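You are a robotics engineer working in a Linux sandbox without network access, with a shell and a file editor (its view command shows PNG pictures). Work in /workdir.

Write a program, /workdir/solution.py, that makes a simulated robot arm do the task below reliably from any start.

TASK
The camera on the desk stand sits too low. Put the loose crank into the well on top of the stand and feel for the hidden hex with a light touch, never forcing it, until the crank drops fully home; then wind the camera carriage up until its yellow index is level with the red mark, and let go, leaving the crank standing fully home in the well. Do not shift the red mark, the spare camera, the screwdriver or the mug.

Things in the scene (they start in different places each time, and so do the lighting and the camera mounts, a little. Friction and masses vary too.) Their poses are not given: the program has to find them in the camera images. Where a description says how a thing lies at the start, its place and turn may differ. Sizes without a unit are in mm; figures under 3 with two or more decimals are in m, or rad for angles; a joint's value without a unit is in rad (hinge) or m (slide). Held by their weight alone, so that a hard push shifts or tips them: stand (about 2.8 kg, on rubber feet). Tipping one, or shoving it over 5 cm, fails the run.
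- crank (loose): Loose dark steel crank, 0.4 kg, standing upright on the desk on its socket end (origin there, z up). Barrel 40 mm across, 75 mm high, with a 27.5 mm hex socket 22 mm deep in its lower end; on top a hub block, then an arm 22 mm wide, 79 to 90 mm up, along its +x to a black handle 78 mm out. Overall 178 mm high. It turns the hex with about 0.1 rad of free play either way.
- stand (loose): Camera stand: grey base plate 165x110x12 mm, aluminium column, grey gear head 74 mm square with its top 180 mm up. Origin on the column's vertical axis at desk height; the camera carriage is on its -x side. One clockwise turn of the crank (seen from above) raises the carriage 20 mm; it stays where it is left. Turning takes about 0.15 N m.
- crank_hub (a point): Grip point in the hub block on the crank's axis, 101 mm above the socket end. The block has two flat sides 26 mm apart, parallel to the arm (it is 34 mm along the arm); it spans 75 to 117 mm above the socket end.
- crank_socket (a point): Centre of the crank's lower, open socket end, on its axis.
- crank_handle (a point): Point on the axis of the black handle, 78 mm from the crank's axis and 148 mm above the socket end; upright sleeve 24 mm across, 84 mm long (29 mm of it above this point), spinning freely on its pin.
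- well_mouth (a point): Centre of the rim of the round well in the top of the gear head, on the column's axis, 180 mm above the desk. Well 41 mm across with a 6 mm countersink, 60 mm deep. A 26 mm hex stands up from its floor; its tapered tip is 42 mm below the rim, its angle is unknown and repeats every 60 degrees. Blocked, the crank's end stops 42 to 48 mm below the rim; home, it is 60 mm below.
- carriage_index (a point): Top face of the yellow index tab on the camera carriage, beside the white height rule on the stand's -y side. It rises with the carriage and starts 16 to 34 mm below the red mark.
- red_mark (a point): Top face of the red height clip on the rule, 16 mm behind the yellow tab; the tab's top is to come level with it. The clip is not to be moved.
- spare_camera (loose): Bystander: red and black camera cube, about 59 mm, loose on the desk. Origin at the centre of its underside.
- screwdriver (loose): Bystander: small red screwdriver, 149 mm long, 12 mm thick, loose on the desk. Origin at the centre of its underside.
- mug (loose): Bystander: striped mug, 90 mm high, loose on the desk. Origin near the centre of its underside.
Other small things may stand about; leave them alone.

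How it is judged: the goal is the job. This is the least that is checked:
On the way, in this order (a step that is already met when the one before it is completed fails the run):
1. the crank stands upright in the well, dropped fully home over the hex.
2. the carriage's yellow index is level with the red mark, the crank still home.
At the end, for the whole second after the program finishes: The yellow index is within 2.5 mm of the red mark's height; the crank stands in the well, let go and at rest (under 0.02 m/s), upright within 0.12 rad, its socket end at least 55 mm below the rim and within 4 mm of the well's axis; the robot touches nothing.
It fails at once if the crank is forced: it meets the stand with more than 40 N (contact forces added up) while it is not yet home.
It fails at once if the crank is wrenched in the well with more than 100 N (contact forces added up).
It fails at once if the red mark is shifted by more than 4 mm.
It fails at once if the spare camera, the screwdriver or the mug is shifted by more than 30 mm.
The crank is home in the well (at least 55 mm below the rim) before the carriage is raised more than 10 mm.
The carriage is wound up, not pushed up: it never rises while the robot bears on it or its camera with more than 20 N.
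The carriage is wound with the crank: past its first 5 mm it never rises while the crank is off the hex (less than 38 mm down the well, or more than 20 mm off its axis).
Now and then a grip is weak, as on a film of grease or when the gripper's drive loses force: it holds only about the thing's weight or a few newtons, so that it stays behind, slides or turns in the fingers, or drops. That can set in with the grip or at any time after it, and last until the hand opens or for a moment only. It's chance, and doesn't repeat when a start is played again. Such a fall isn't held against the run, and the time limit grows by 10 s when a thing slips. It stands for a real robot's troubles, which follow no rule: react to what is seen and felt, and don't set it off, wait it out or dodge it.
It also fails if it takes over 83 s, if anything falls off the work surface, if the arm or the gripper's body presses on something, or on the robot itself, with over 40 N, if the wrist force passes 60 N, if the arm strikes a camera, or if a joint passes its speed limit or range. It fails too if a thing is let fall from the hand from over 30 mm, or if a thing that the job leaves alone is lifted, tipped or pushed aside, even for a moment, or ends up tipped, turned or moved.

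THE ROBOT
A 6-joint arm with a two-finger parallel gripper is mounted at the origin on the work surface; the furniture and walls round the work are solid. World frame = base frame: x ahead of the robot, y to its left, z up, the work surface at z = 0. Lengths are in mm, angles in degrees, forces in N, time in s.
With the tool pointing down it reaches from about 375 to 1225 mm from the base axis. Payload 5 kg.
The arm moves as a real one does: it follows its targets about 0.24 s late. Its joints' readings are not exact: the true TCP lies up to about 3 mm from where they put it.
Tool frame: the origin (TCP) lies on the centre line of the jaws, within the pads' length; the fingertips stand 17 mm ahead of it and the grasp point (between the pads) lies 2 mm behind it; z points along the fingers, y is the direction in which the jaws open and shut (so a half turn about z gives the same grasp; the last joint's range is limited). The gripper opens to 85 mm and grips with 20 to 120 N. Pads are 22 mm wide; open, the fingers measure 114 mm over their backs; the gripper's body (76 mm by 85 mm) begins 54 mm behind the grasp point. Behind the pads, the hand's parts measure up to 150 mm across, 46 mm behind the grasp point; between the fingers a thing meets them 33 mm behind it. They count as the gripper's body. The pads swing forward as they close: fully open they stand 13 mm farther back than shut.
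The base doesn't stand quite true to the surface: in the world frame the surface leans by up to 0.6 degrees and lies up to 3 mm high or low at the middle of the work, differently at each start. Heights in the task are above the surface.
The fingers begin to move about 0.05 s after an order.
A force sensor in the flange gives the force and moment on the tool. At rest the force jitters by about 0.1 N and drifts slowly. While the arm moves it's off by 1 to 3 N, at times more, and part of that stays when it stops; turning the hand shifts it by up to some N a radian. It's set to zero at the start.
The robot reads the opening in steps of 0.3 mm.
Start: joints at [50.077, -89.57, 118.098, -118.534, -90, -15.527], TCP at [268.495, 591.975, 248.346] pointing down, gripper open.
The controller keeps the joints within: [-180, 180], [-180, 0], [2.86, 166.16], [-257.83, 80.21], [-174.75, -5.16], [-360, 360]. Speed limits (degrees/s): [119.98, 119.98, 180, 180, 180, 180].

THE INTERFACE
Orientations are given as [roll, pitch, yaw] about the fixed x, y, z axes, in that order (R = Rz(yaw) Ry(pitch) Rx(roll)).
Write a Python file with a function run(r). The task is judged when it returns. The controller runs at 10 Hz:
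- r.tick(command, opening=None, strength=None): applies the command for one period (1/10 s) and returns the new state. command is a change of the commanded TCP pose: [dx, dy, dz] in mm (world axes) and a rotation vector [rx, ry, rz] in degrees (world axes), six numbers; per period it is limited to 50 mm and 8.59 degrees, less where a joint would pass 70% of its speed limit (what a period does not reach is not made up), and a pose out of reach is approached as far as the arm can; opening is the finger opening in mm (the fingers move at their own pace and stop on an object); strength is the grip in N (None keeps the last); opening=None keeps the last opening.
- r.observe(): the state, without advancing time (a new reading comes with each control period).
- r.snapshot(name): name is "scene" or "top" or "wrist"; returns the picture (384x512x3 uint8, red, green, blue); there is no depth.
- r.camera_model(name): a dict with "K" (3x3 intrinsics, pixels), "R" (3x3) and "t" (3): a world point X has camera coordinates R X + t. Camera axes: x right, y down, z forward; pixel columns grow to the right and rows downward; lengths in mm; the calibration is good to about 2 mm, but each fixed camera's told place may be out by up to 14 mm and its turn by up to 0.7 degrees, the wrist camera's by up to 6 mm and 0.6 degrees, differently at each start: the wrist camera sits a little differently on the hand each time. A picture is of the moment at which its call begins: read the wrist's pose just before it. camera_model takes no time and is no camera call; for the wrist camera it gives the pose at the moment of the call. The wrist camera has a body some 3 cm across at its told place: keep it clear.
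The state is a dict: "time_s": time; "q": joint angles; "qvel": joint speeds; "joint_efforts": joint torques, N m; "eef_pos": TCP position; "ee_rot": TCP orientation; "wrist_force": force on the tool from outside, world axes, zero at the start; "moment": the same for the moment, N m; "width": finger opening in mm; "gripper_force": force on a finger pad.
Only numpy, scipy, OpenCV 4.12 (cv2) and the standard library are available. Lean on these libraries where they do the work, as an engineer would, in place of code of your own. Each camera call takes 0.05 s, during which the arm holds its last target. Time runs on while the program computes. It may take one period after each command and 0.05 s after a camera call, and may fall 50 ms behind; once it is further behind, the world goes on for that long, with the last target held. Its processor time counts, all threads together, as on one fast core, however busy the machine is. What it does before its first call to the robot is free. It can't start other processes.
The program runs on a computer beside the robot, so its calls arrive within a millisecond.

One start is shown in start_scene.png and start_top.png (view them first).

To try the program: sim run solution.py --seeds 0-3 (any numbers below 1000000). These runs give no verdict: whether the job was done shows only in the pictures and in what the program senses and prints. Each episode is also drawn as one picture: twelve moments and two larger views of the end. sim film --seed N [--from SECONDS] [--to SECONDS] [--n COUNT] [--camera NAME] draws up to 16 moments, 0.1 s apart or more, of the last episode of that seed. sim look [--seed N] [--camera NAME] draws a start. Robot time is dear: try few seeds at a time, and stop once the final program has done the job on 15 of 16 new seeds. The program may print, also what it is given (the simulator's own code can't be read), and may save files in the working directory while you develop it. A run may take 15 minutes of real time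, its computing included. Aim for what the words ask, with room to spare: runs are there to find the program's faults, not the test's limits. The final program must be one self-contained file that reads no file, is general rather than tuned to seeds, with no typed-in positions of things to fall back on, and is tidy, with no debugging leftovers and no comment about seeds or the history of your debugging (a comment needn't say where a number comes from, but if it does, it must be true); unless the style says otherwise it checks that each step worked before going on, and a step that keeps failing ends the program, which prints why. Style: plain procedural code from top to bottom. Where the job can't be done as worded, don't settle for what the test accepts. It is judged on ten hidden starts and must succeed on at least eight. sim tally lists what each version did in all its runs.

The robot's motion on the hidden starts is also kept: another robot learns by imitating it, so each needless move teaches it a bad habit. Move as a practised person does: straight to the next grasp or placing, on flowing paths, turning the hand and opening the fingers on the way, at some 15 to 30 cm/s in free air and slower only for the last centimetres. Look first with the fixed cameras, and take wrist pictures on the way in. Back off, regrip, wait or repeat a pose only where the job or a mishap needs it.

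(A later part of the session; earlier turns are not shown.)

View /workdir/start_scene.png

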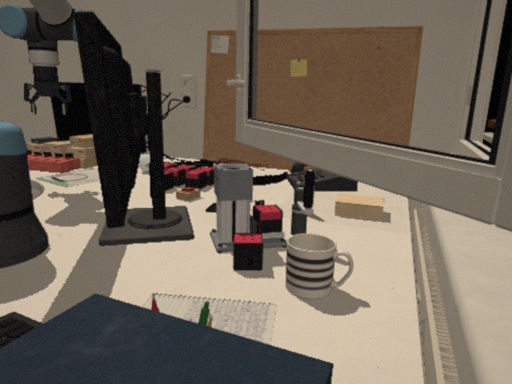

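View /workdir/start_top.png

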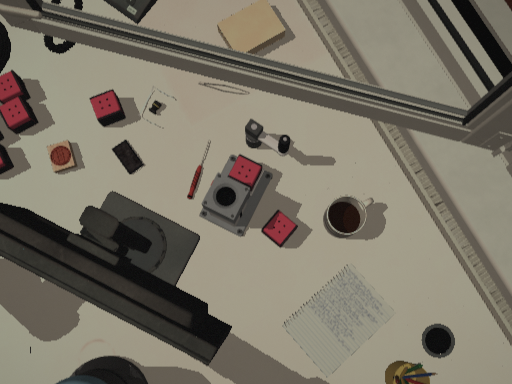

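```bash
cd /workdir; cat > solution.py <<'E'
"""Put the loose crank into the stand's well, feel for the hex and wind the carriage up to the red mark.

Lengths are in mm, angles in degrees. A thing's pose is [x, y, z, yaw]. A hand pose is
[x, y, z, yaw, roll, tilt]: with roll and tilt zero the tool points down; tilt is about the jaw axis, and
yaw is not wrapped. A grip is a hand pose in the crank's frame. The crank is held by its hub throughout
and wound with the last joint.
"""
import itertools

import cv2
import numpy as np
from scipy.optimize import least_squares
from scipy.spatial.transform import Rotation
from scipy.special import expit

cv2.setNumThreads(1)

# Stand and crank, in their own frames.
RIM, WELL_DEPTH, HEX_TIP = 180.0, 60.0, 42.0
MARKS = np.array([-34.0, -45.0, 70.0])          # between the yellow tab and the red clip
HANDLE_OUT, CRANK_TOP, HUB_CAP = 78.0, 178.0, 118.0
CRANK_WEIGHT, CRANK_CENTRE = np.array([0, 0, -3.9]), np.array([18.0, 0, 75.0])
CRANK_BOXES = np.array([[(-16, -12, 76), (16, 12, 114)], [(17, -10, 80), (88, 10, 89)], [(69, -9, 96), (87, 9, 175)]])
DEGREES_PER_MM, FREE_PLAY = 360 / 20, 6.0

# Fixed furniture that the arm keeps clear of: (azimuth of the box's x axis, low corner, high corner).
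FURNITURE = [
    (-26.6, (219, -170, 400), (254, 380, 463)),     # monitor, top edge
    (-26.6, (225, -170, 100), (272, 380, 420)),     # monitor, body
    (-26.6, (270, 70, 0), (355, 138, 388)),         # monitor, post
    (-14.4, (723, -700, 155), (800, 430, 1500)),    # open window sash
    (-14.4, (680, 220, 350), (723, 430, 460)),      # its handle
]
WAY_IN = np.array([540.0, 320.0, 280.0])            # between the monitor and the sash

# Part of the desk that is searched in the top picture.
PLAN_CORNER, PLAN_SIZE, PLAN_STEP = np.array([200.0, -750.0]), (280, 420), 2.0

# Grips on the hub: on its flats, leaning away from the handle or a little towards it, or across its ends.
GRIPS = np.array([(0, 0, 104, 0, 0, -lean) for lean in range(0, 51, 3)]
                 + [(-0.36 * lean, 0, 104 + 0.4 * lean, 180, 0, -lean) for lean in (0, 4, 7, 10, 13, 16, 19, 22)]
                 + [(0, 0, 113, side, 0, -lean) for side in (90, 270) for lean in (45, 50, 55, 60)], float)
GRIP_FORCE, GRIP_OPENING, WIDE_OPEN = 45.0, 52.0, 85.0

FAST, TURN = 27.0, 8.2                              # per control period, in free air
SMOOTHING = np.array([1, 2, 3, 3, 2, 1]) / 12
WRIST_TO_TCP, WRIST_LIMIT = 272.0, 355.0
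TOUCH = 5.5                                         # N, while feeling for the hex
UP = np.array([0, 0, 1.0])


def give_up(why):
    raise RuntimeError(why)


# ---------------------------------------------------------------- geometry

def heading(degrees):
    angle = np.radians(degrees)
    return np.stack([np.cos(angle), np.sin(angle), 0 * angle], -1)


def nearest_turn(angle, near):
    return near + (angle - near + 180) % 360 - 180


def turn_z(degrees):
    c, s = np.cos(np.radians(degrees)), np.sin(np.radians(degrees))
    return np.array([[c, -s, 0], [s, c, 0], [0, 0, 1]])


def ring(radius, count, z=0.0):
    return radius * heading(np.arange(count) * 360 / count) + z * UP


def place(points, pose):
    return np.asarray(points, float) @ turn_z(pose[3]).T + pose[:3]


def spin(points, yaws):
    """The points turned about z by each of the yaws."""
    x, y, z = np.asarray(points, float).T
    return heading(yaws)[:, None] * x[:, None] + heading(yaws + 90)[:, None] * y[:, None] + np.outer(z, UP)


def hand_axes(pose):
    return Rotation.from_euler("ZXY", np.asarray(pose)[..., 3:], degrees=True).as_matrix() * [1, -1, -1]


def hand_for(crank, grip):
    """The hand pose that has this grip on a crank with this pose."""
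    return np.concatenate([place(grip[:3], crank), [crank[3] + grip[3]], grip[4:]])


def crank_for(hand, grip):
    """The crank's pose (of its socket end) when a hand with this pose has this grip on it."""
    return np.append(hand[:3] - hand_axes(hand) @ hand_axes(grip).T @ grip[:3], hand[3] - grip[3])


def base_angle(point):
    """The first joint's angle with the wrist centre at this point; hand down, the last joint's is this less the yaw."""
    x, y = np.asarray(point).T[:2]
    return np.degrees(np.arctan2(y, x) - np.arcsin(np.minimum(174.15 / np.hypot(x, y), 1)))


def clearance(arm, poses, stand):
    """Least gap between the arm, as chains of spheres, and the furniture or the stand, for each hand pose."""
    flat = np.reshape(poses, (-1, 6))
    axes = hand_axes(flat)
    jaws, tool = axes[:, :, 1], axes[:, :, 2]
    wrist3 = flat[:, :3] - WRIST_TO_TCP * tool
    ahead = heading(base_angle(wrist3))
    left = np.cross(UP, ahead)
    out = np.cross(tool, left)
    out /= np.linalg.norm(out, axis=1, keepdims=True)
    shoulder, wrist2 = 180.7 * UP, wrist3 - 119.85 * out
    wrist1 = wrist2 - 174.15 * left
    span = np.linalg.norm(wrist1 - shoulder, axis=1)
    lift = (np.arctan2(wrist1[:, 2] - shoulder[2], (wrist1 * ahead).sum(1))
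            + np.arccos(np.clip((612.7**2 + span**2 - 571.55**2) / (2 * 612.7 * span), -1, 1)))
    upper_arm = 612.7 * (np.cos(lift)[:, None] * ahead + np.sin(lift)[:, None] * UP)
    knuckles, camera = flat[:, :3] - 50 * tool, flat[:, :3] + axes @ eye_of(arm["camera"])
    links = [(shoulder + 0.3 * upper_arm + 176 * left, shoulder + 0.6 * upper_arm + 176 * left, 57, 7),
             (0.6 * (shoulder + upper_arm) + 0.4 * wrist1 + 39 * left, wrist1 + 39 * left, 44, 16),
             (wrist1 + 9 * left, wrist2, 50, 6),
             (wrist2 - 30 * out, wrist3 + 10 * out, 47, 6),
             (wrist3 - 60 * tool, wrist3 + 180 * tool, 46, 6),
             (knuckles - 51 * jaws, knuckles + 51 * jaws, 20, 4),
             (camera, camera, 22, 1)]
    centres = np.concatenate([np.linspace(a, b, count) for a, b, _, count in links])
    radii = np.concatenate([[radius] * count for _, _, radius, count in links])[:, None]
    foot = turn_z(-stand[3]) @ stand[:3]
    gaps = []
    for azimuth, low, high in FURNITURE + [(stand[3], foot + (-37, -37, 0), foot + (37, 37, RIM)),
                                           (stand[3], foot + (-105, -45, 0), foot + (0, 45, 115))]:
        local = np.tensordot(turn_z(-azimuth), centres, (1, 2))
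        outside = sum((p - np.clip(p, a, b)) ** 2 for p, a, b in zip(local, low, high))
        gaps.append((np.sqrt(outside) - radii).min(0))
    return np.min(gaps, 0).reshape(np.shape(poses)[:-1])


# ---------------------------------------------------------------- pictures

def camera_of(r, name):
    return {key: np.array(value, float) for key, value in r.camera_model(name).items()}


def picture(r, name):
    camera = camera_of(r, name)
    return r.snapshot(name), camera


def eye_of(camera):
    return -camera["R"].T @ camera["t"]


def seen_from(camera, axes, origin):
    """The camera's model in the frame with these axes and this origin."""
    return {"K": camera["K"], "R": camera["R"] @ axes, "t": camera["R"] @ origin + camera["t"]}


def remounted(camera, mount):
    """The wrist camera's model, corrected by the estimated error of its mount."""
    twist = cv2.Rodrigues(np.radians(mount[3:]))[0]
    return {"K": camera["K"], "R": twist @ camera["R"], "t": twist @ (camera["t"] - mount[:3])}


def project(camera, points):
    pixels = (np.asarray(points, float) @ camera["R"].T + camera["t"]) @ camera["K"].T
    return pixels[..., :2] / np.maximum(pixels[..., 2:], 1)


def sample(channel, pixels):
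    grid = np.float32(pixels).reshape(len(pixels), -1, 2)
    return cv2.remap(channel, grid, None, cv2.INTER_LINEAR, borderMode=cv2.BORDER_REPLICATE).reshape(pixels.shape[:-1])


def grey(image):
    return cv2.cvtColor(image, cv2.COLOR_RGB2GRAY).astype(np.float32)


def redness(image):
    red, green, _ = cv2.split(np.float32(image))
    return np.clip(3 * (red - green) / (red + 20), 0, 1)


def unhidden(arm, world, pixels, margin):
    """Which wrist pixels are inside the picture and not covered by the hand."""
    camera, opening = remounted(arm["camera"], world["mount"]), arm["state"]["width"]
    eye, fingertips = eye_of(camera), 17 - 13 * (opening / WIDE_OPEN) ** 2
    rays = np.column_stack([pixels, np.ones(len(pixels))]) @ np.linalg.inv(camera["K"]).T @ camera["R"]
    free = (np.abs(pixels - [256, 192]) < [250, 186]).all(1)
    for pad_side in (12, -11):
        _, y, z = (eye + rays * (pad_side - eye[0]) / np.minimum(rays[:, :1], -1e-3)).T
        free &= (z > fingertips + margin) | ((np.abs(y) < opening / 2 - margin) & (z > -55))
    return free


# ---------------------------------------------------------------- finding things in the top picture

def plan_views(shade, camera, z, offsets):
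    """The picture redrawn as a plan of the plane at height z, once for each offset of the plan's corner."""
    rotation, views = camera["R"], []
    for offset in offsets:
        corner = rotation @ (np.append(PLAN_CORNER, z) + offset) + camera["t"]
        homography = camera["K"] @ np.column_stack([rotation[:, :2] * PLAN_STEP, corner])
        views.append(cv2.warpPerspective(shade, homography, PLAN_SIZE, flags=cv2.INTER_LINEAR | cv2.WARP_INVERSE_MAP,
                                         borderMode=cv2.BORDER_REPLICATE))
    return np.array(views)


def plan_peaks(contrasts, count):
    """Places on the desk at which all the contrasts are high together, best first, and their scores."""
    score = contrasts.mean(0) - contrasts.std(0)
    rows, columns = np.nonzero(score == cv2.dilate(score, np.ones((7, 7))))
    best = np.argsort(-score[rows, columns])[:count]
    spots = PLAN_CORNER + PLAN_STEP * np.column_stack([columns[best], rows[best]])
    return np.column_stack([spots, np.zeros(len(best))]), score[rows[best], columns[best]]


def find_stand(image, camera):
    """The stand's pose: a dark disc in a lighter square, with the red camera beside it."""
    shade = np.log(grey(image) + 12)
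    contrasts = plan_views(shade, camera, RIM, ring(31, 12)) - plan_views(shade, camera, RIM, ring(17, 12))
    spots, darkness = plan_peaks(contrasts, 8)
    yaws = np.arange(0.0, 360, 2)
    patch = spin([(x, y, 80) for x in (-85, -75, -65) for y in (-22, 0, 22)], yaws)
    red = sample(redness(image), project(camera, spots[:, None, None] + patch)).mean(2)
    score = darkness * (red.max(1) > 0.7)
    best = score.argmax()
    if score[best] < 0.15:
        give_up("the stand is not in the top picture")
    x, y, _ = np.maximum(red[best] - 0.7 * red[best].max(), 0) @ heading(yaws)
    return np.append(spots[best], np.degrees(np.arctan2(y, x)) % 360)


def match_crank(shade, camera, spots):
    """The upright crank, at one of these spots, that best matches its light caps and arm and dark hub and handle."""
    handle, yaws = [HANDLE_OUT, 0, 0], np.arange(0.0, 360, 2)
    parts = [(ring(0.5, 2, HUB_CAP), 1), (ring(3.5, 6, HUB_CAP), 1), (ring(10.5, 10, HUB_CAP - 1), -0.4),
             (ring(0.5, 4, CRANK_TOP) + handle, 0.7), (ring(8, 10, CRANK_TOP - 1) + handle, -1),
             ([(x, y, 90) for x in (36, 44, 52) for y in (-5, 5)], 1)]
    pattern = np.concatenate([[value] * len(points) for points, value in parts])
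    pattern = (pattern - pattern.mean()) / np.linalg.norm(pattern - pattern.mean())
    seen = sample(shade, project(camera, spots[:, None, None] + spin(np.vstack([p for p, _ in parts]), yaws)))
    seen -= seen.mean(2, keepdims=True)
    score = seen @ pattern / (np.linalg.norm(seen, axis=2) + 0.2)
    spot, yaw = np.unravel_index(score.argmax(), score.shape)
    return np.append(spots[spot], yaws[yaw]), score.max()


def find_crank(image, camera):
    """The pose of the crank standing on the desk."""
    shade = np.log(grey(image) + 12)
    contrasts = plan_views(shade, camera, HUB_CAP, [np.zeros(3)]) - plan_views(shade, camera, HUB_CAP, ring(10.5, 8))
    spots = plan_peaks(contrasts, 10)[0][:, None] + np.vstack([np.zeros(3), ring(1.2, 4)])
    crank, score = match_crank(shade, camera, spots.reshape(-1, 3))
    if score < 0.78:
        give_up("there is no upright crank in the top picture")
    return crank


# ---------------------------------------------------------------- fitting edges in the wrist pictures
# An edge model has rows of point, tangent and polarity (1: lighter outside, -1: darker outside, 0: either).

def arc_edges(x, z, radius, angles, polarity):
    return np.column_stack([radius * heading(angles) + [x, 0, z], heading(angles + 90), np.full(len(angles), polarity)])


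def line_edges(a, b, count, polarity=0):
    tangent = np.subtract(b, a) / np.linalg.norm(np.subtract(b, a))
    return np.column_stack([np.linspace(a, b, count), np.tile([*tangent, polarity], (count, 1))])


def rectangle_edges(x, y, z, count):
    return np.vstack([line_edges((side * x, -0.7 * y, z), (side * x, 0.7 * y, z), count) for side in (-1, 1)]
                     + [line_edges((-0.7 * x, side * y, z), (0.7 * x, side * y, z), count) for side in (-1, 1)])


def cylinder_edges(x, radius, bottom, top, eye):
    """Outline of a dark upright cylinder seen from above and aside: its two sides and its near lower rim."""
    towards = np.degrees(np.arctan2(eye[1], eye[0] - x))
    half = np.degrees(np.arccos(min(radius / np.hypot(eye[0] - x, eye[1]), 1)))
    if half < 40:
        return np.empty((0, 7))
    a, b = radius * heading(np.array([towards + half, towards - half])) + [x, 0, 0]
    return np.vstack([arc_edges(x, bottom, radius, towards + np.linspace(-half, half, 12), 1),
                      line_edges(a + (bottom + 8) * UP, a + top * UP, 6, 1),
                      line_edges(b + top * UP, b + (bottom + 8) * UP, 6, 1)])


CAPS = np.vstack([arc_edges(0, HUB_CAP, 6.7, np.arange(0, 360, 22.5), -1),
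                  arc_edges(HANDLE_OUT, CRANK_TOP, 3.85, np.arange(0, 360, 22.5), -1)])
EDGES = {
    "stand": np.vstack([arc_edges(0, 173.8, 20.2, np.arange(0, 360, 11.25), 1), rectangle_edges(37, 37, RIM, 6)]),
    "crank": np.vstack([CAPS, rectangle_edges(16.5, 12.9, 114.8, 3)]),
    "fingers": np.vstack([line_edges(np.multiply(a, (1, side, 1)), np.multiply(b, (1, side, 1)), 5) for side in (-1, 1)
                          for a, b in [((-7, 42.2, 1.5), (7, 42.2, 1.5)), ((10, 44.2, 1.5), (10, 47.2, 1.5)),
                                       ((-10, 42.2, -5), (-10, 42.2, -19))]]),
}
FIRST_REACH = {"stand": 36, "crank": 15, "fingers": 9}


def edge_pixels(camera, edges, pose=np.zeros(4)):
    pixels = project(camera, place(edges[:, :3], pose))
    along = project(camera, place(edges[:, :3] + edges[:, 3:6], pose)) - pixels
    return pixels, along[:, ::-1] * [-1, 1] / np.linalg.norm(along, axis=1, keepdims=True)


def signed(step, polarity):
    return np.where(polarity == 0, np.abs(step), step * polarity)


def snap_to_edges(shade, pixels, normals, polarity, reach):
    """The strongest edge along each normal, to a fraction of a pixel, and whether there is one."""
    offsets = np.arange(-reach - 0.5, reach + 0.6, 0.5)
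    lines = pixels[:, None] + normals[:, None] * offsets[:, None]
    profile = sum(sample(shade, lines + k * (normals[:, ::-1] * [-1, 1])[:, None]) for k in (-1, 0, 1)) / 3
    step = signed(profile[:, 2:] - profile[:, :-2], polarity[:, None])
    peak = step[:, 1:-1].argmax(1) + 1
    a, b, c = (step[np.arange(len(peak)), peak + k] for k in (-1, 0, 1))
    offset = offsets[peak + 1] + 0.25 * (a - c) / np.minimum(a - 2 * b + c, -1e-6)
    return pixels + normals * offset[:, None], (b > 3) & (b >= a) & (b >= c)


def edge_contrast(shade, pixels, normals, polarity):
    step = np.log((sample(shade, pixels + 1.5 * normals) + 10) / (sample(shade, pixels - 1.5 * normals) + 10))
    return np.minimum(signed(step, polarity), 0.6) * np.where(polarity == 0, 0.3, 1)


def best_shift(shade, camera, edges, pose, reach):
    """The pose moved in x and y, by up to reach, to where its edges have the most contrast."""
    steps = np.linspace(-reach, reach, 41)
    shifts = np.stack(np.meshgrid(steps, steps, [0.0]), -1).reshape(-1, 3)
    pixels = project(camera, place(edges[:, :3], pose) + shifts[:, None])
    score = edge_contrast(shade, pixels, edge_pixels(camera, edges, pose)[1], edges[:, 6]).sum(1)
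    return pose + np.append(shifts[score.argmax()], 0)


def robust_fit(errors, start, prior, spread):
    """Parameters that make the pixel errors small, outliers aside, while staying near the prior."""
    x = start
    for tolerance in (2.0, 0.5):
        weights = (1 + (errors(x) / tolerance) ** 2) ** -0.5 / 0.4
        x = x + least_squares(lambda step: np.concatenate([errors(x + step) * weights, (x + step - prior) / spread]),
                              np.zeros(len(x)), method="lm", ftol=1e-3).x
    return x


def adjust(world, lens):
    """Fit the camera mount and the poses of stand and crank to all the edges seen so far."""
    def errors(x):
        things = np.select([names == "stand", names == "crank"], [place(points, x[6:10]), place(points, x[10:])], points)
        in_camera = np.einsum("nij,nj->ni", rotations, things) + shifts
        pixels = project(remounted({"K": lens, "R": np.eye(3), "t": np.zeros(3)}, x[:6]), in_camera)
        return ((pixels - found) * normals).sum(1)

    names, rotations, shifts, points, found, normals = map(np.concatenate, zip(*world["sightings"]))
    x = np.concatenate([world["mount"], world["stand"], world["crank"]])
    x = robust_fit(errors, x, x * [0, 0, 0, 0, 0, 0, 1, 1, 0, 1, 1, 1, 0, 1],
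                   np.array([3, 3, 3, 0.3, 0.3, 0.3, 20, 20, 2.5, 5, 20, 20, 2.5, 5]))
    world["mount"], world["stand"], world["crank"] = x[:6], x[6:10], x[10:]


def views_of(world, name):
    return sum(sighting[0][0, 0] == name for sighting in world["sightings"])


def sight(arm, world, name, image, camera):
    """Add a wrist picture of the stand, the crank or the open fingers to the fit, unless its edges disagree."""
    earlier, first = dict(world), views_of(world, name) == 0
    shade, edges, pose = grey(image), EDGES[name], world.get(name, np.zeros(4))
    if first:
        pose = best_shift(shade, remounted(camera, world["mount"]), edges, pose, FIRST_REACH[name])
        if name in world:
            world[name] = pose
    for reach in (4, 2):
        pixels, normals = edge_pixels(remounted(camera, world["mount"]), edges, pose)
        found, good = snap_to_edges(shade, pixels, normals, edges[:, 6], reach)
        good &= (name == "fingers") | unhidden(arm, world, pixels, 2)
        if good.sum() < 12:
            break
        shared = [np.repeat([value], good.sum(), 0) for value in ([name], camera["R"], camera["t"])]
        world["sightings"] = earlier["sightings"] + [(*shared, edges[good, :3], found[good], normals[good])]
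        adjust(world, camera["K"])
        pose = world.get(name, np.zeros(4))
    pixels, _ = edge_pixels(remounted(camera, world["mount"]), edges, pose)
    agreeing = good & (np.abs(((pixels - found) * normals).sum(1)) < 0.8)
    if agreeing[:32].mean() < 0.65:
        world.update(earlier)
    elif first and name == "stand":
        # The top camera's error is much the same at the crank as at the stand.
        world["top_error"] = (world["stand"] - earlier["stand"]) * [1, 1, 0, 0]
        world["crank"] = world["crank"] + world["top_error"]


def look_at(r, arm, world, name, spacing):
    """Sight the stand or the crank if it is in clear view and the camera has moved on since the last time."""
    camera = remounted(camera_of(r, "wrist"), world["mount"])
    points, eye = place(EDGES[name][:32, :3], world[name]), eye_of(camera)
    if (np.linalg.norm(eye - points.mean(0)) < 300 and np.linalg.norm(eye - arm["eyes"].get(name, 0)) > spacing
            and unhidden(arm, world, project(camera, points), 3).all()):
        arm["eyes"][name] = eye
        sight(arm, world, name, *picture(r, "wrist"))


def grip_camera(arm, world, grip):
    """The wrist camera's model in the frame of a crank held with this grip."""
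    axes = hand_axes(grip)
    return seen_from(remounted(arm["camera"], world["mount"]), axes.T, -axes.T @ grip[:3])


def gripped_edges(arm, world, grip):
    """The crank's edges that the wrist camera can see with this grip."""
    camera = grip_camera(arm, world, grip)
    eye = eye_of(camera)
    edges = np.vstack([CAPS, cylinder_edges(0, 20, 0.5, 50, eye), cylinder_edges(HANDLE_OUT, 12, 93, 165, eye),
                       line_edges((28, 11, 90), (56, 11, 90), 6), line_edges((28, -11, 90), (56, -11, 90), 6)])
    points = edges[:, None, None, :3]
    crossings = (CRANK_BOXES - points) / (eye - points)
    entry, leave = crossings.min(2).max(2), crossings.max(2).min(2)
    visible = ~((entry < leave) & (leave > 0)).any(1) & unhidden(arm, world, project(camera, edges[:, :3]), 1)
    visible[:16] = True
    return edges[visible]


def measure_grip(arm, world, shade, grip, spread):
    """The grip near this one that fits the wrist picture, and the share of the crank's edges that agree with it."""
    def errors(x):
        return ((project(grip_camera(arm, world, x), edges[:, :3]) - found) * normals).sum(1) * good

    fitted = grip
    for reach in (8, 4, 2):
        edges = gripped_edges(arm, world, fitted)
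        pixels, normals = edge_pixels(grip_camera(arm, world, fitted), edges)
        found, good = snap_to_edges(shade, pixels, normals, edges[:, 6], reach)
        fitted = robust_fit(errors, fitted, grip, spread)
    agreeing = good & (np.abs(errors(fitted)) < 1.2)
    return fitted, min(agreeing[:16].mean(), agreeing[edges[:, 6] != 0].mean())


# ---------------------------------------------------------------- reading the rule

def coverage(corners, pixels):
    """How much of each pixel the convex hull of the corners covers."""
    hull = corners[cv2.convexHull(np.float32(corners), returnPoints=False)[:, 0]]
    sides = np.roll(hull, -1, 0) - hull
    inward = sides[:, ::-1] * [-1, 1] / np.linalg.norm(sides, axis=1, keepdims=True)
    return expit((inward @ pixels.T - (inward * hull).sum(1)[:, None]) / 0.43).prod(0)


def mark_corners(camera, tab, clip, shift):
    """Pixels of the corners, top ones first, of the yellow tab and of the red clip's band, screw and flag."""
    boxes = [((tab, tab - 4), (-47, -37.7), (-51.5, -30.2)), ((clip, clip - 11), (-33.2, 2.4), (-42, -38.4)),
             ((clip - 1, clip - 9), (-10.4, -1.4), (-50, -42)), ((clip, clip - 3.6), (-33.2, -19.6), (-52.4, -38.4))]
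    return project(camera, [[(x + shift, y, z) for z, x, y in itertools.product(*box)] for box in boxes])


def read_rule(image, camera):
    """Heights of the yellow tab and the red clip, from a camera given in the stand's frame."""
    def errors(x):
        layers = []
        for corners in mark_corners(camera, *x):
            whole, top = coverage(corners, pixels), coverage(corners[:4], pixels)
            layers = [layer * (1 - whole) for layer in layers] + [top, whole - top]
        faces = np.column_stack([layers[0], layers[1], layers[2] + layers[6], layers[3] + layers[7],
                                 layers[4] + layers[5], np.ones(len(pixels))])
        return (faces @ np.linalg.solve(faces.T @ faces + 0.05 * np.eye(6), faces.T @ colours) - colours).ravel()

    red, green, blue = cv2.split(np.float32(image))
    heights = np.arange(25.0, 135)
    column = heights[:, None, None] * UP
    yellow = sample(np.clip((green - blue) / (green + 20), 0, 0.3),
                    project(camera, column + [(x, y, 0) for x in (-45, -40) for y in (-50, -45, -40, -35)])).mean(1)
    scarlet = sample(np.clip((red - green - 3 * np.abs(blue - green)) / (red + 20), 0, 0.3),
                     project(camera, column + [(x, y, 0) for x in (-30, -23) for y in (-50, -45, -41)]
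                             + 0 * column)).mean(1)
    tab, clip = (heights[cv2.GaussianBlur(strength, (1, 7), 0).argmax()] for strength in (yellow, scarlet))
    x = np.array([tab + 1, clip + 1, 0.1])
    for _ in range(2):
        region = np.zeros(image.shape[:2], np.uint8)
        for corners in mark_corners(camera, *x):
            cv2.fillConvexPoly(region, cv2.convexHull(np.int32(corners.round())), 1)
        rows, columns = np.nonzero(cv2.dilate(region, np.ones((7, 7))))
        pixels = np.column_stack([columns, rows]).astype(float)
        colours = np.column_stack([(red - green)[rows, columns], (green - blue)[rows, columns]])
        x = least_squares(errors, x, method="lm", ftol=1e-2).x
    return x[:2]


def needed_rise(world, rule_pictures):
    stand, rises = world["stand"], []
    for image, camera in rule_pictures:
        tab, clip = read_rule(image, seen_from(remounted(camera, world["mount"]), turn_z(stand[3]), stand[:3]))
        print("rule", tab, clip, clip - tab)  # DEV
        if 13 < clip - tab < 37:
            rises.append(clip - tab)
    agreeing = [rise for rise in rises if abs(rise - np.median(rises)) < 1]
    if len(agreeing) < 2:
        give_up("the yellow index and the red mark could not be read")
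    return np.mean(agreeing)


def carriage_rise(world, before, after, camera):
    """How far the carriage's red camera rose between two scene pictures."""
    low, high = project(camera, place([(-75, 0, 80), (-75, 0, 120)], world["stand"]))
    columns = slice(int(low[0]) - 22, int(low[0]) + 23)
    strips = [cv2.resize(redness(image)[int(low[1]) + top:int(low[1]) + bottom, columns], None, fx=1, fy=8,
                         interpolation=cv2.INTER_CUBIC) for image, top, bottom in ((before, -14, 12), (after, -32, 14))]
    match = cv2.matchTemplate(strips[1], strips[0], cv2.TM_CCORR)[:, 0]
    return (18 - match.argmax() / 8) * 40 / (low[1] - high[1])


# ---------------------------------------------------------------- moving and feeling

def hand_now(arm):
    """The measured hand pose."""
    axes = Rotation.from_euler("xyz", arm["state"]["ee_rot"], degrees=True).as_matrix() * [1, -1, -1]
    yaw, roll, tilt = Rotation.from_matrix(axes).as_euler("ZXY", degrees=True)
    return np.array([*arm["state"]["eef_pos"], nearest_turn(yaw, arm["pose"][3]), roll, tilt])


def command(r, arm, pose, **gripper):
    """Command a hand pose for one period."""
    twist = Rotation.from_matrix(hand_axes(pose) @ hand_axes(arm["pose"]).T).as_rotvec(degrees=True)
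    arm["state"] = r.tick([*(pose[:3] - arm["pose"][:3]), *twist], **gripper)
    arm["pose"] = pose


def glide(r, arm, goal, speed=FAST, stop=False, **gripper):
    """One period of a smoothed straight move; True once its lead point (with stop: the hand) is at the goal."""
    left = goal - arm["trail"][-1]
    periods = max(np.linalg.norm(left[:3]) / speed, np.linalg.norm(left[3:]) / TURN, 1)
    arm["trail"] = arm["trail"][1:] + [arm["trail"][-1] + left / periods]
    command(r, arm, SMOOTHING @ arm["trail"], **gripper)
    if arm["state"]["width"] > GRIP_OPENING - 2:
        arm["idle"].append((hand_axes(hand_now(arm)), wrench_of(arm["state"])))
    if stop:
        return np.abs(arm["pose"] - goal).max() < 0.2 and np.abs(hand_now(arm) - goal).max() < 2.5
    return periods == 1


def steer(r, arm, pose, **gripper):
    """One period of unsmoothed motion, from which a later glide starts."""
    arm["trail"] = [pose] * len(SMOOTHING)
    command(r, arm, pose, **gripper)


def wrench_of(state):
    return np.concatenate([state["wrist_force"], state["moment"]])


def sensor_terms(axes):
    """The idle wrench is linear in these: force and moment offsets that turn with the hand, and its own weight."""
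    none = np.zeros((3, 3))
    return np.block([[axes, none, none], [none, axes, np.cross(axes.T, UP).T]])


def calibrate_sensor(arm):
    terms = np.array([sensor_terms(axes) for axes, _ in arm["idle"]])
    wrenches = np.array([wrench for _, wrench in arm["idle"]])
    terms, wrenches = (terms - terms.mean(0)).reshape(-1, 9), (wrenches - wrenches.mean(0)).ravel()
    arm["sensor"] = np.linalg.solve(terms.T @ terms + 0.02 * np.eye(9), terms.T @ wrenches)


def raw_load(arm, grip=None):
    """The wrench less the sensor's idle reading and, if it is held, the crank's weight."""
    axes = hand_axes(hand_now(arm))
    load = wrench_of(arm["state"]) - sensor_terms(axes) @ arm["sensor"]
    if grip is None:
        return load
    return load - np.concatenate([CRANK_WEIGHT, np.cross(lever_to(CRANK_CENTRE, axes, grip), CRANK_WEIGHT)])


def lever_to(point, axes, grip):
    """From the wrist centre, which the moments refer to, to a point of the held crank, in m."""
    return axes @ (hand_axes(grip).T @ (point - grip[:3]) + WRIST_TO_TCP * UP) / 1000


def socket_load(arm, grip):
    """Force on the crank's socket end and torque about its axis; the sideways force comes from the quieter moments."""
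    load = raw_load(arm, grip) - arm["tare"]
    x, y, z = lever_to(np.zeros(3), hand_axes(hand_now(arm)), grip)
    force = np.array([(load[4] + x * load[2]) / z, (y * load[2] - load[3]) / z, load[2]])
    return force, load[5] - (x * force[1] - y * force[0])


def yield_to(force):
    """The sideways step, per period, that gives way to this force."""
    size = np.linalg.norm(force[:2])
    return np.array([force[0], force[1], 0, 0]) * np.clip(0.04 * (size - 0.5), 0, 0.4) / max(size, 0.5)


# ---------------------------------------------------------------- planning

def rule_view(arm, stand):
    """A hand pose that shows the rule as squarely as the sash allows."""
    poses = np.array([[*(place(MARKS, stand) + 130 * (heading(yaw) + UP)), yaw, 0, 22]
                      for yaw in np.arange(min(stand[3] - 90, 94), 95, 4)])
    return poses[np.minimum(clearance(arm, poses, stand), 30).argmax()]


def choose_grip(arm, world, start):
    """The most upright grip on the standing crank that leaves the arm room."""
    grips = GRIPS.copy()
    grips[:, 3] = nearest_turn(world["crank"][3] + grips[:, 3], 170) - world["crank"][3]
    hands = np.array([hand_for(world["crank"], grip) for grip in grips])
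    above = hands + [0, 0, 125, 0, 0, 0]
    paths = np.concatenate([np.linspace(start, above, 5)[2:], np.linspace(above, hands, 4)[1:]])
    room = clearance(arm, paths, world["stand"]).min(0)
    lean, across = np.abs(grips[:, 5]), GRIPS[:, 3] % 180 != 0
    cost = (20 * (lean > 0) + 0.5 * lean + 30 * across + 0.05 * np.abs(hands[:, 3] - start[3])
            + 3 * np.maximum(22 - room, 0) + 12 * np.maximum(10 - room, 0))
    print("grip", grips[cost.argmin()], room[cost.argmin()], hands[cost.argmin()])  # DEV
    return grips[cost.argmin()], room[cost.argmin()]


def winding_yaws(stand, turn):
    """The range of yaws from which the upright hand can make this clockwise turn."""
    base = base_angle(stand[:3])
    return base - WRIST_LIMIT + min(turn, 2 * WRIST_LIMIT), base + WRIST_LIMIT


def is_upright(grip):
    return abs(grip[5]) < 3 and np.hypot(*grip[:2]) < 4


def carry_route(world, yaw):
    """Crank poses from the desk to just above the well."""
    start, mouth = world["crank"], world["stand"][:3] + RIM * UP
    away = (start[:3] - mouth) * [1, 1, 0]
    near = min(100 / np.linalg.norm(away), 1)
    return np.array([start + [0, 0, 135, 0], [*(mouth + near * away + 35 * UP), yaw + 0.6 * near * (start[3] - yaw)],
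                     [*(mouth + 28 * UP), yaw], [*(mouth + 10 * UP), yaw]])


def entry_yaw(arm, world, grip, rise):
    """The crank's yaw at the well: one that leaves the last joint its travel and a leaning hand its room."""
    stand, yaw = world["stand"], world["crank"][3] + grip[3]
    low, high = winding_yaws(stand, rise * DEGREES_PER_MM + FREE_PLAY + 70)
    if is_upright(grip):
        return np.clip(yaw, low, high) - grip[3]
    yaws, room = np.arange(-30.0, high - 25, 10), []
    for entry in yaws - grip[3]:
        route = carry_route(world, entry)
        seated = [[*(stand[:3] + (RIM - WELL_DEPTH) * UP), entry - turned] for turned in (0, 25, 50, 75)]
        room.append([hand_for(pose, grip) for pose in [*route, *np.linspace(route[0], route[1], 4)[1:3], *seated]])
    room = clearance(arm, room, stand).min(1)
    cost = 0.1 * np.abs(yaws - yaw) + 15 * (yaws < low) + 3 * np.maximum(22 - room, 0)
    print("entry", yaws[cost.argmin()], room[cost.argmin()], low)  # DEV
    return yaws[cost.argmin()] - grip[3]


# ---------------------------------------------------------------- the steps of the job

def fly_in(r, arm, world):
    """Pass the monitor and the rule and cross the well towards the crank; returns the pictures of the rule."""
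    view, rule_pictures = rule_view(arm, world["stand"]), []
    while not glide(r, arm, np.array([*WAY_IN, view[3], 0, 8])):
        pass
    over_well = np.array([*(world["stand"][:3] + [-15, 20, 245]), view[3], 0, 0])
    grip, _ = choose_grip(arm, world, over_well)
    over_well[3] += np.clip(world["crank"][3] + grip[3] - view[3], 0, 70)
    for goal, speed in ((view, FAST), (over_well, 22)):
        while not glide(r, arm, goal, speed):
            camera = camera_of(r, "wrist")
            marks, eye = place([MARKS], world["stand"]), eye_of(camera)
            sightline = eye - marks[0]
            if (np.linalg.norm(sightline) < 400 and np.hypot(*sightline[:2]) > 0.7 * sightline[2]
                    and np.linalg.norm(eye - arm["eyes"].get("rule", 0)) > 22 and len(rule_pictures) < 5
                    and unhidden(arm, world, project(camera, marks), 8).all()):
                arm["eyes"]["rule"] = eye
                rule_pictures.append(picture(r, "wrist"))
                if views_of(world, "fingers") < 2:
                    sight(arm, world, "fingers", rule_pictures[-1][0], arm["camera"])
            else:
                look_at(r, arm, world, "stand", 45)
    return rule_pictures


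def reach_for_crank(r, arm, world):
    """Bring the open hand down over the hub, sighting the crank on the way; returns the grip."""
    grip, _ = choose_grip(arm, world, arm["trail"][-1])
    while not glide(r, arm, hand_for(world["crank"] + [0, 0, 125, 0], grip)):
        look_at(r, arm, world, "crank" if views_of(world, "stand") > 2 else "stand", 45)
    while hand_now(arm)[2] > world["crank"][2] + grip[2] + 65 or not views_of(world, "crank"):
        if glide(r, arm, hand_for(world["crank"] + [0, 0, 0 if views_of(world, "crank") else 90, 0], grip), 15, stop=True):
            give_up("the wrist camera does not see the crank")
        look_at(r, arm, world, "crank", 25)
    if not views_of(world, "stand"):
        give_up("the wrist camera did not see the well")
    while not glide(r, arm, hand_for(world["crank"], grip), 15, stop=True, opening=GRIP_OPENING):
        pass
    return grip


def close_hand(r, arm):
    """Close on the hub; True if the fingers stop on it."""
    for _ in range(12):
        before = arm["state"]["width"]
        steer(r, arm, arm["pose"], opening=0, strength=GRIP_FORCE)
        if before < 40 and before - arm["state"]["width"] < 0.5:
            break
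    return 22 < arm["state"]["width"] < 37


def open_hand(r, arm):
    for _ in range(10):
        steer(r, arm, arm["pose"], opening=GRIP_OPENING)
        if arm["state"]["width"] > GRIP_OPENING - 10:
            break


def see_grip(r, arm, world, grip):
    """The grip as the wrist camera sees it now, or None if the crank is not near where it was."""
    fitted, agreement = measure_grip(arm, world, grey(r.snapshot("wrist")), grip, np.array([2, 1, 2, 1, 0.5, 1]))
    print("see %.2f" % arm["state"]["time_s"], fitted, round(agreement, 2), arm["state"]["width"], round(arm["state"]["gripper_force"]))  # DEV
    return fitted if agreement > 0.5 else None


def carry(r, arm, world, grip, rise):
    """Lift the crank and bring it above the well; returns the grip it then has, or None if it was lost."""
    route, period = carry_route(world, entry_yaw(arm, world, grip, rise)), 0
    for leg, speed in enumerate((20, 24, 22, 8)):
        while not glide(r, arm, hand_for(route[leg], grip), speed, stop=leg == 3):
            period += 1
            if period % 4 == 0:
                seen = see_grip(r, arm, world, grip)
                if seen is None:
                    return None
                grip = (grip + seen) / 2
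    return grip


def seat(r, arm, world, grip):
    """Lower the crank and turn it under a light touch until it drops home; returns its yaw then, or None."""
    rim, crank, hanging = world["stand"][2] + RIM, crank_for(arm["pose"], grip), []
    turned, turning = 0.0, 0.0
    for period in range(170):
        height = crank_for(hand_now(arm), grip)[2]
        depth, aim = rim - height, rim - crank[2]
        if depth < -1:
            hanging.append(raw_load(arm, grip))
            arm["tare"] = np.mean(hanging[-5:], 0)
        force, _ = socket_load(arm, grip)
        if depth > WELL_DEPTH - 3 and force[2] > 2.5 or depth > WELL_DEPTH - 0.5:
            crank[2] = height + 0.5
            steer(r, arm, hand_for(crank, grip))
            return crank[3]
        on_hex = HEX_TIP - 4 < depth < HEX_TIP + 9
        if force[2] > 2.5 and on_hex:
            turning = 2.0
        elif force[2] < 1.8 or not on_hex:
            turning = 0.0
        pace = np.interp(aim, [0, 2, 8, 14, 35, 41, 49, 51, 55, 58], [2, 1.2, 1.2, 4, 4, 0.7, 0.7, 1.8, 1.8, 0.7])
        pace *= np.clip(1.5 - np.linalg.norm(force[:2]) / 4, 0.15, 1)
        crank += yield_to(force)
        if force[2] > (1.8 if on_hex else 3.5):
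            crank[2] = max(crank[2] - pace, height - ((TOUCH if on_hex else 8) - force[2]) / 9)
        else:
            crank[2] -= pace
        crank[3] -= turning
        turned += turning
        print("  seat %.2f d %.1f aim %.1f turned %d" % (arm["state"]["time_s"], depth, aim, turned), force, crank[:2])  # DEV2
        if turned > 135:
            break
        steer(r, arm, hand_for(crank, grip))
    return None


def wind(r, arm, world, grip, goal):
    """Turn the crank to this yaw, or as far as the last joint allows, giving way to sideways force."""
    crank, width = crank_for(arm["pose"], grip), arm["state"]["width"]
    goal = max(goal, winding_yaws(world["stand"], 0)[0] - grip[3])
    grip, pace = grip.copy(), 0.0
    while abs(goal - crank[3]) > 0.01 and arm["state"]["width"] < width + 1.5:
        force, torque = socket_load(arm, grip)
        print("  wind %.2f %.0f" % (arm["state"]["time_s"], crank[3]), force, round(torque, 2), crank[:2], grip[:2])  # DEV2
        if np.linalg.norm(force) > 30 or abs(torque) > 1.5:
            give_up("the crank binds while it is wound")
        # An off-centre hand pushes one way in the world, an off-centre grip one way in the crank's frame.
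        step = yield_to(force)
        crank += 0.6 * step
        grip[:3] += 0.3 * turn_z(-crank[3]) @ step[:3]
        crank[2] += np.clip(0.02 * (force[2] - 4), 0, 0.2)
        left = goal - crank[3]
        pace = min(pace + 1.5, TURN, abs(left), np.sqrt(3 * abs(left)))
        crank[3] += np.sign(left) * pace
        steer(r, arm, hand_for(crank, grip))
    for _ in range(3):
        steer(r, arm, arm["pose"])


def regrip(r, arm, world, crank, turn):
    """Let go of the crank in the well and take it upright, with travel for this turn; returns the new grip."""
    low, high = winding_yaws(world["stand"], turn)
    grips = [np.array([0, 0, GRIPS[0, 2], half_turns * 180, 0, 0]) for half_turns in range(-6, 7)]
    grip = min((grip for grip in grips if crank[3] + grip[3] <= high),
               key=lambda grip: (max(low - crank[3] - grip[3], 0), abs(crank[3] + grip[3] - arm["pose"][3])))
    goal = hand_for(crank, grip)
    open_hand(r, arm)
    if abs(goal[3] - arm["pose"][3]) > 20:
        above = [0, 0, 70, 0, 0, 0]
        for waypoint in (arm["pose"] + above, np.concatenate([goal[:3], [arm["pose"][3], 0, 0]]) + above, goal + above):
            while not glide(r, arm, waypoint, 18):
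                pass
    while not glide(r, arm, goal, 15, stop=True):
        pass
    steer(r, arm, goal)
    arm["tare"] = raw_load(arm)
    if not close_hand(r, arm):
        give_up("the hand missed the hub in the well")
    return grip


def do_job(r):
    state = r.observe()
    pose = np.array([*state["eef_pos"], state["ee_rot"][2], 0, 0])
    arm = {"state": state, "pose": pose, "trail": [pose] * len(SMOOTHING), "eyes": {}, "idle": [],
           "camera": seen_from(camera_of(r, "wrist"), hand_axes(pose), pose[:3])}
    top = picture(r, "top")
    world = {"stand": find_stand(*top), "crank": find_crank(*top), "mount": np.zeros(6), "sightings": []}
    r.world, r.arm = world, arm  # DEV

    rule_pictures = fly_in(r, arm, world)
    grip = reach_for_crank(r, arm, world)
    print(world["mount"], world["stand"], world["crank"], [views_of(world, n) for n in EDGES], world["top_error"])  # DEV
    steer(r, arm, arm["pose"], opening=0, strength=GRIP_FORCE)
    rise = needed_rise(world, rule_pictures)
    calibrate_sensor(arm)
    if not close_hand(r, arm):
        give_up("missed")
    grip = carry(r, arm, world, grip, rise)
    if grip is None:
        for i in range(12): steer(r, arm, arm["pose"]); r.snapshot("wrist")  # DEV
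        give_up("lost")
    before, scene = picture(r, "scene")
    yaw = seat(r, arm, world, grip)
    if yaw is None:
        give_up("no seat")
    seen = see_grip(r, arm, world, grip)
    print("home %.1f" % arm["state"]["time_s"], crank_for(hand_now(arm), seen) - world["stand"])  # DEV
    goal = yaw - FREE_PLAY - rise * DEGREES_PER_MM
    if not is_upright(grip) or goal + grip[3] < winding_yaws(world["stand"], 0)[0]:
        grip = regrip(r, arm, world, crank_for(arm["pose"], grip), yaw - goal)
    wind(r, arm, world, grip, goal)
    seen = see_grip(r, arm, world, grip)
    print("rise", rise, carriage_rise(world, before, r.snapshot("scene"), scene), crank_for(hand_now(arm), seen)[3] - goal)  # DEV
    open_hand(r, arm)
    clear = arm["pose"] + [0, 0, 60, 0, 0, 0]
    while not glide(r, arm, clear, 15, stop=True):
        pass


def run(r):
    try:
        do_job(r)
    except RuntimeError as failure:
        print("Stopped:", failure)
E
cat > post.py <<'E'

_job=do_job
def do_job(r):
    _job(r)
    arm,world=r.arm,r.world;print('done',arm['state']['time_s'])
    v=rule_view(arm,world['stand']);p=arm['pose'].copy();p[2]=335
    while not glide(r,arm,p,opening=85):pass
    p=p.copy();p[3]=v[3];p[:3]+=[-10,0,0]
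    while not glide(r,arm,p):pass
    p=v+[0,0,130,0,0,0];p[1]+=25
    while not glide(r,arm,p):pass
    for dz,t in((0,22),(-55,35)):
        p=v+[0,25,dz,0,0,0];p[5]=t
        if clearance(arm,[p],world['stand'])[0]<15: continue
        while not glide(r,arm,p,stop=True):pass
        for i in range(2):steer(r,arm,p)
        im,c=picture(r,'wrist');s=world['stand'];x=read_rule(im,seen_from(remounted(c,world['mount']),turn_z(s[3]),s[:3]));print('LEVEL',x,(x[1]-x[0]).round(2))
E
./go.sh 4,8 solution.py post.py
```

```text
seed 4: ran (30.65 s)
  peaks (forces smoothed over 0.04 s; joint_speed as a share of its limit): {'wrist_N': 13.6, 'joint_speed': 0.49}
  printed:
    grip [  0.   0. 104.   0.   0.   0.] 26.237884064024783 [ 466.  -382.8  104.   114.     0.     0. ]
    grip [  0.   0. 104.   0.   0.   0.] 26.237884064024783 [ 466.  -382.8  104.   114.     0.     0. ]
    [-0.75  2.   -3.96 -0.3  -0.16 -0.28] [ 485.68 -199.88    2.69  153.36] [ 477.98 -384.19    3.42  115.13] [3, 5, 2] [11.62  0.12  0.    0.  ]
    rule 55.574887060681675 75.04634665373798 19.47145959305631
    rule 55.70680425983763 75.03911523812518 19.332310978287545
    rule 55.71850786744628 74.99047830626492 19.27197043881864
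    rule 55.79061541740998 74.96019351945019 19.169578102040205
    rule 55.87070301958505 74.98220628971565 19.111503270130598
    see 7.70 [ -0.35   0.16 103.99   0.1    0.18   0.02] 0.96 25.284 44
    see 8.25 [ -0.38   0.2  103.99  -0.2   -0.1    0.06] 0.87 25.284 44
    see 8.80 [ -0.36   0.18 104.01  -0.35  -0.29   0.02] 0.85 25.284 44
    see 9.35 [ -0.39   0.23 103.99  -0.     0.11   0.06] 0.93 25.284 44
    see 9.80 [ -0.39   0.2  104.09  -0.31  -0.27   0.07] 0.82 25.284 44
      seat 10.05 d -11.7 aim -10.0 turned 0 [-0. -0.  0.] [ 485.51 -199.92]
      seat 10.20 d -10.2 aim -8.0 turned 0 [ 0.03 -0.02  0.66] [ 485.51 -199.92]
      seat 10.30 d -9.3 aim -6.0 turned 0 [-0.02 -0.06  0.32] [ 485.51 -199.92]
      seat 10.40 d -7.8 aim -4.0 turned 0 [-0.01 -0.09  0.17] [ 485.51 -199.92]
      seat 10.50 d -6.1 aim -2.0 turned 0 [ 0.03 -0.04  0.28] [ 485.51 -199.92]
      seat 10.60 d -4.2 aim 0.0 turned 0 [-0.02  0.05 -0.51] [ 485.51 -199.92]
      seat 10.70 d -2.2 aim 2.0 turned 0 [ 0.01  0.02 -0.5 ] [ 485.51 -199.92]
      seat 10.80 d -0.2 aim 3.2 turned 0 [ 0.02 -0.01 -0.24] [ 485.51 -199.92]
      seat 10.90 d 1.5 aim 4.4 turned 0 [0.   0.1  0.28] [ 485.51 -199.92]
      seat 11.00 d 3.0 aim 5.6 turned 0 [ 0.03  0.02 -0.05] [ 485.51 -199.92]
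      seat 11.10 d 4.3 aim 6.8 turned 0 [ 0.04  0.04 -0.1 ] [ 485.51 -199.92]
      seat 11.20 d 5.6 aim 8.0 turned 0 [ 0.03  0.02 -0.01] [ 485.51 -199.92]
      seat 11.30 d 6.8 aim 9.2 turned 0 [-0.02  0.04 -0.01] [ 485.51 -199.92]
      seat 11.40 d 8.0 aim 11.0 turned 0 [-0.01  0.05  0.06] [ 485.51 -199.92]
      seat 11.50 d 9.4 aim 13.6 turned 0 [ 0.03  0.02 -0.38] [ 485.51 -199.92]
      seat 11.60 d 11.2 aim 17.4 turned 0 [ 0.03  0.02 -0.64] [ 485.51 -199.92]
      seat 11.70 d 13.8 aim 21.4 turned 0 [ 0.07 -0.02 -0.46] [ 485.51 -199.92]
      seat 11.80 d 17.1 aim 25.4 turned 0 [0.09 0.03 0.34] [ 485.51 -199.92]
      seat 11.90 d 20.8 aim 29.4 turned 0 [ 0.02 -0.02  0.93] [ 485.51 -199.92]
      seat 12.00 d 24.6 aim 33.4 turned 0 [ 0.04 -0.01 -0.08] [ 485.51 -199.92]
      seat 12.10 d 28.6 aim 37.4 turned 0 [ 0.07 -0.01  0.09] [ 485.51 -199.92]
      seat 12.20 d 32.5 aim 40.1 turned 0 [ 0.05  0.02 -0.49] [ 485.51 -199.92]
      seat 12.30 d 36.1 aim 41.3 turned 0 [ 0.08 -0.02 -0.56] [ 485.51 -199.92]
      seat 12.40 d 38.8 aim 42.0 turned 0 [0.04 0.05 0.25] [ 485.51 -199.92]
      seat 12.50 d 40.6 aim 42.7 turned 0 [ 0.05  0.03 -0.2 ] [ 485.51 -199.92]
      seat 12.60 d 41.8 aim 43.4 turned 0 [ 0.01  0.07 -0.35] [ 485.51 -199.92]
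      seat 12.70 d 42.7 aim 44.1 turned 0 [0.01 0.02 0.63] [ 485.51 -199.92]
      seat 12.80 d 43.4 aim 44.8 turned 0 [ 0.01 -0.05  0.03] [ 485.51 -199.92]
      seat 12.90 d 44.1 aim 45.5 turned 0 [0.34 0.16 2.03] [ 485.51 -199.92]
      seat 13.00 d 44.5 aim 44.5 turned 2 [-0.46  0.74  6.37] [ 485.51 -199.91]
      seat 13.10 d 44.7 aim 44.4 turned 4 [-0.59  0.58  4.63] [ 485.5 -199.9]
      seat 13.20 d 44.7 aim 44.8 turned 6 [-0.36  0.49  4.23] [ 485.49 -199.9 ]
      seat 13.30 d 44.7 aim 44.8 turned 8 [-0.15  0.56  3.83] [ 485.49 -199.89]
      seat 13.40 d 44.9 aim 44.9 turned 8 [1.17 0.2  0.2 ] [ 485.52 -199.89]
      seat 13.50 d 45.0 aim 45.6 turned 8 [ 1.11  0.04 -0.05] [ 485.55 -199.89]
      seat 13.60 d 45.3 aim 46.3 turned 8 [ 0.96 -0.    0.44] [ 485.56 -199.89]
      seat 13.70 d 45.8 aim 47.0 turned 8 [ 0.84  0.02 -0.07] [ 485.58 -199.89]
      seat 13.80 d 46.4 aim 47.7 turned 8 [ 0.81  0.01 -0.22] [ 485.59 -199.89]
      seat 13.90 d 47.1 aim 48.4 turned 8 [0.78 0.01 0.02] [ 485.6  -199.89]
      seat 14.00 d 47.7 aim 49.1 turned 8 [ 0.83 -0.04  0.47] [ 485.61 -199.89]
      seat 14.10 d 48.4 aim 49.8 turned 8 [ 0.75 -0.08  0.42] [ 485.63 -199.89]
      seat 14.20 d 49.2 aim 51.0 turned 8 [ 0.68 -0.05  0.36] [ 485.63 -199.89]
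      seat 14.30 d 50.0 aim 52.8 turned 8 [ 0.6  -0.02 -0.51] [ 485.64 -199.89]
      seat 14.40 d 51.2 aim 54.6 turned 8 [ 0.58  0.   -0.11] [ 485.64 -199.89]
      seat 14.50 d 52.7 aim 56.4 turned 8 [0.57 0.   0.94] [ 485.64 -199.89]
      seat 14.60 d 54.4 aim 57.7 turned 8 [ 0.62 -0.11  0.48] [ 485.65 -199.89]
      seat 14.70 d 56.0 aim 58.5 turned 8 [ 0.6  -0.07 -0.23] [ 485.65 -199.89]
      seat 14.80 d 57.3 aim 59.2 turned 8 [ 0.6  -0.14  0.58] [ 485.66 -199.89]
      seat 14.90 d 58.3 aim 59.9 turned 8 [ 0.53 -0.1  -0.36] [ 485.66 -199.89]
      seat 15.00 d 59.2 aim 60.6 turned 8 [ 0.53 -0.11 -0.16] [ 485.66 -199.89]
    see 15.20 [ -0.37   0.14 104.11  -0.39  -0.55   0.27] 0.74 25.284 47
    home 15.2 [ -0.63  -0.16 120.14 -45.97]
      wind 15.20 107 [-4.49  2.69 17.76] -0.03 [ 485.66 -199.89] [-0.37  0.2 ]
      wind 15.35 106 [-1.3   1.1   6.39] 0.0 [ 485.56 -199.83] [-0.33  0.24]
      wind 15.45 103 [ 0.19 -0.25  1.93] 0.02 [ 485.54 -199.81] [-0.32  0.25]
      wind 15.55 98 [ 0.17 -0.06 -0.17] 0.01 [ 485.54 -199.81] [-0.32  0.25]
      wind 15.65 92 [ 0.08 -0.01  0.16] 0.02 [ 485.54 -199.81] [-0.32  0.25]
      wind 15.75 85 [ 0.96 -0.08 -0.61] 0.03 [ 485.54 -199.81] [-0.32  0.25]
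      wind 15.85 77 [ 2.87 -1.09 -0.39] 0.2 [ 485.55 -199.82] [-0.32  0.24]
      wind 15.95 68 [ 3.39 -1.47 -3.36] 0.2 [ 485.61 -199.84] [-0.32  0.21]
      wind 16.05 60 [ 3.53 -1.89 -3.23] 0.2 [ 485.68 -199.87] [-0.32  0.17]
      wind 16.15 52 [ 3.3  -2.33 -1.11] 0.19 [ 485.75 -199.91] [-0.32  0.13]
      wind 16.25 44 [ 2.91 -2.54 -2.16] 0.19 [ 485.82 -199.96] [-0.32  0.09]
      wind 16.35 36 [ 2.4  -2.61 -2.08] 0.2 [ 485.88 -200.01] [-0.32  0.05]
      wind 16.45 27 [ 1.83 -2.6  -0.93] 0.2 [ 485.93 -200.06] [-0.31  0.01]
      wind 16.55 19 [ 1.23 -2.57 -0.78] 0.19 [ 485.97 -200.12] [-0.31 -0.02]
      wind 16.65 11 [ 0.77 -2.56 -0.69] 0.18 [ 485.99 -200.17] [-0.3  -0.05]
      wind 16.75 3 [ 0.27 -2.53 -0.5 ] 0.16 [ 486.01 -200.22] [-0.3  -0.07]
      wind 16.85 -5 [-0.09 -2.54  0.91] 0.16 [ 486.01 -200.27] [-0.3 -0.1]
      wind 16.95 -14 [-0.46 -2.48  1.62] 0.15 [ 486.01 -200.32] [-0.3  -0.12]
      wind 17.05 -22 [-0.74 -2.34  1.51] 0.15 [ 486.   -200.36] [-0.3  -0.15]
      wind 17.15 -30 [-1.   -2.31  1.16] 0.14 [ 485.99 -200.41] [-0.29 -0.17]
      wind 17.25 -38 [-1.26 -2.21  1.35] 0.13 [ 485.97 -200.45] [-0.29 -0.2 ]
      wind 17.35 -46 [-1.51 -2.14  2.35] 0.12 [ 485.95 -200.49] [-0.29 -0.22]
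      wind 17.45 -55 [-1.69 -2.    0.46] 0.1 [ 485.92 -200.54] [-0.28 -0.24]
      wind 17.55 -63 [-1.7  -1.73  2.11] 0.12 [ 485.88 -200.57] [-0.28 -0.27]
      wind 17.65 -71 [-1.68 -1.49  2.35] 0.1 [ 485.85 -200.61] [-0.27 -0.29]
      wind 17.75 -79 [-1.71 -1.25  2.78] 0.1 [ 485.82 -200.64] [-0.26 -0.31]
      wind 17.85 -87 [-1.76 -1.01  2.06] 0.09 [ 485.79 -200.66] [-0.25 -0.33]
      wind 17.95 -96 [-1.68 -0.81  2.52] 0.09 [ 485.76 -200.68] [-0.24 -0.34]
      wind 18.05 -104 [-1.7  -0.74  3.32] 0.1 [ 485.73 -200.69] [-0.24 -0.36]
      wind 18.15 -112 [-1.6  -0.62  2.25] 0.1 [ 485.7 -200.7] [-0.23 -0.37]
      wind 18.25 -120 [-1.57 -0.48  0.39] 0.09 [ 485.67 -200.71] [-0.22 -0.38]
      wind 18.35 -128 [-1.46 -0.36  0.64] 0.09 [ 485.64 -200.72] [-0.21 -0.39]
      wind 18.45 -137 [-1.42 -0.22  2.59] 0.1 [ 485.62 -200.73] [-0.2 -0.4]
      wind 18.55 -145 [-1.42 -0.2   2.1 ] 0.11 [ 485.6  -200.73] [-0.19 -0.4 ]
      wind 18.65 -153 [-1.37 -0.07  1.96] 0.12 [ 485.58 -200.73] [-0.18 -0.41]
      wind 18.75 -161 [-1.29  0.01  2.62] 0.11 [ 485.56 -200.74] [-0.17 -0.41]
      wind 18.85 -169 [-1.24 -0.   -0.28] 0.11 [ 485.54 -200.74] [-0.16 -0.42]
      wind 18.95 -178 [-1.21  0.16  1.33] 0.12 [ 485.52 -200.74] [-0.15 -0.42]
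      wind 19.05 -186 [-1.21  0.32  1.22] 0.14 [ 485.5  -200.73] [-0.14 -0.42]
      wind 19.15 -194 [-1.16  0.42  1.63] 0.14 [ 485.48 -200.73] [-0.13 -0.42]
      wind 19.25 -202 [-1.19  0.48  1.6 ] 0.16 [ 485.47 -200.72] [-0.12 -0.42]
      wind 19.35 -210 [-1.11  0.51  3.43] 0.16 [ 485.45 -200.72] [-0.11 -0.42]
      wind 19.45 -219 [-1.1   0.66  1.25] 0.17 [ 485.43 -200.71] [-0.11 -0.42]
      wind 19.55 -227 [-1.01  0.73  1.41] 0.17 [ 485.42 -200.7 ] [-0.1  -0.42]
      wind 19.65 -234 [-1.03  0.73  1.55] 0.18 [ 485.4  -200.69] [-0.09 -0.42]
      wind 19.75 -240 [-1.    0.77  1.26] 0.18 [ 485.39 -200.68] [-0.08 -0.42]
      wind 19.85 -244 [-0.89  0.85  1.3 ] 0.19 [ 485.37 -200.67] [-0.07 -0.41]
    see 20.25 [ -0.28   0.18 104.24  -0.41  -0.41   0.02] 0.71 25.284 45
    rise 19.271364476466662 18.28391636857749 1.0794043669696407
    done 21.65
    LEVEL [74.28 74.99] 0.72
    LEVEL [73.86 75.06] 1.2
seed 8: ran (7.6 s, 0.05 s of it while the program computed)
  peaks (forces smoothed over 0.04 s; joint_speed as a share of its limit): {'wrist_N': 1.0, 'joint_speed': 0.26}
  printed:
    grip [  -0.    0.  104. -180.    0.    0.] 28.985594780358085 [ 490.8 -430.   104.    28.     0.     0. ]
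    grip [  -0.    0.  104. -180.    0.    0.] 28.985594780358085 [ 490.8 -430.   104.    28.     0.     0. ]
    Stopped: the wrist camera does not see the crank
seed 4 drawn, picture: /workdir/pics/film_31_4.png
seed 8 drawn, picture: /workdir/pics/film_31_8.png
2 run
```

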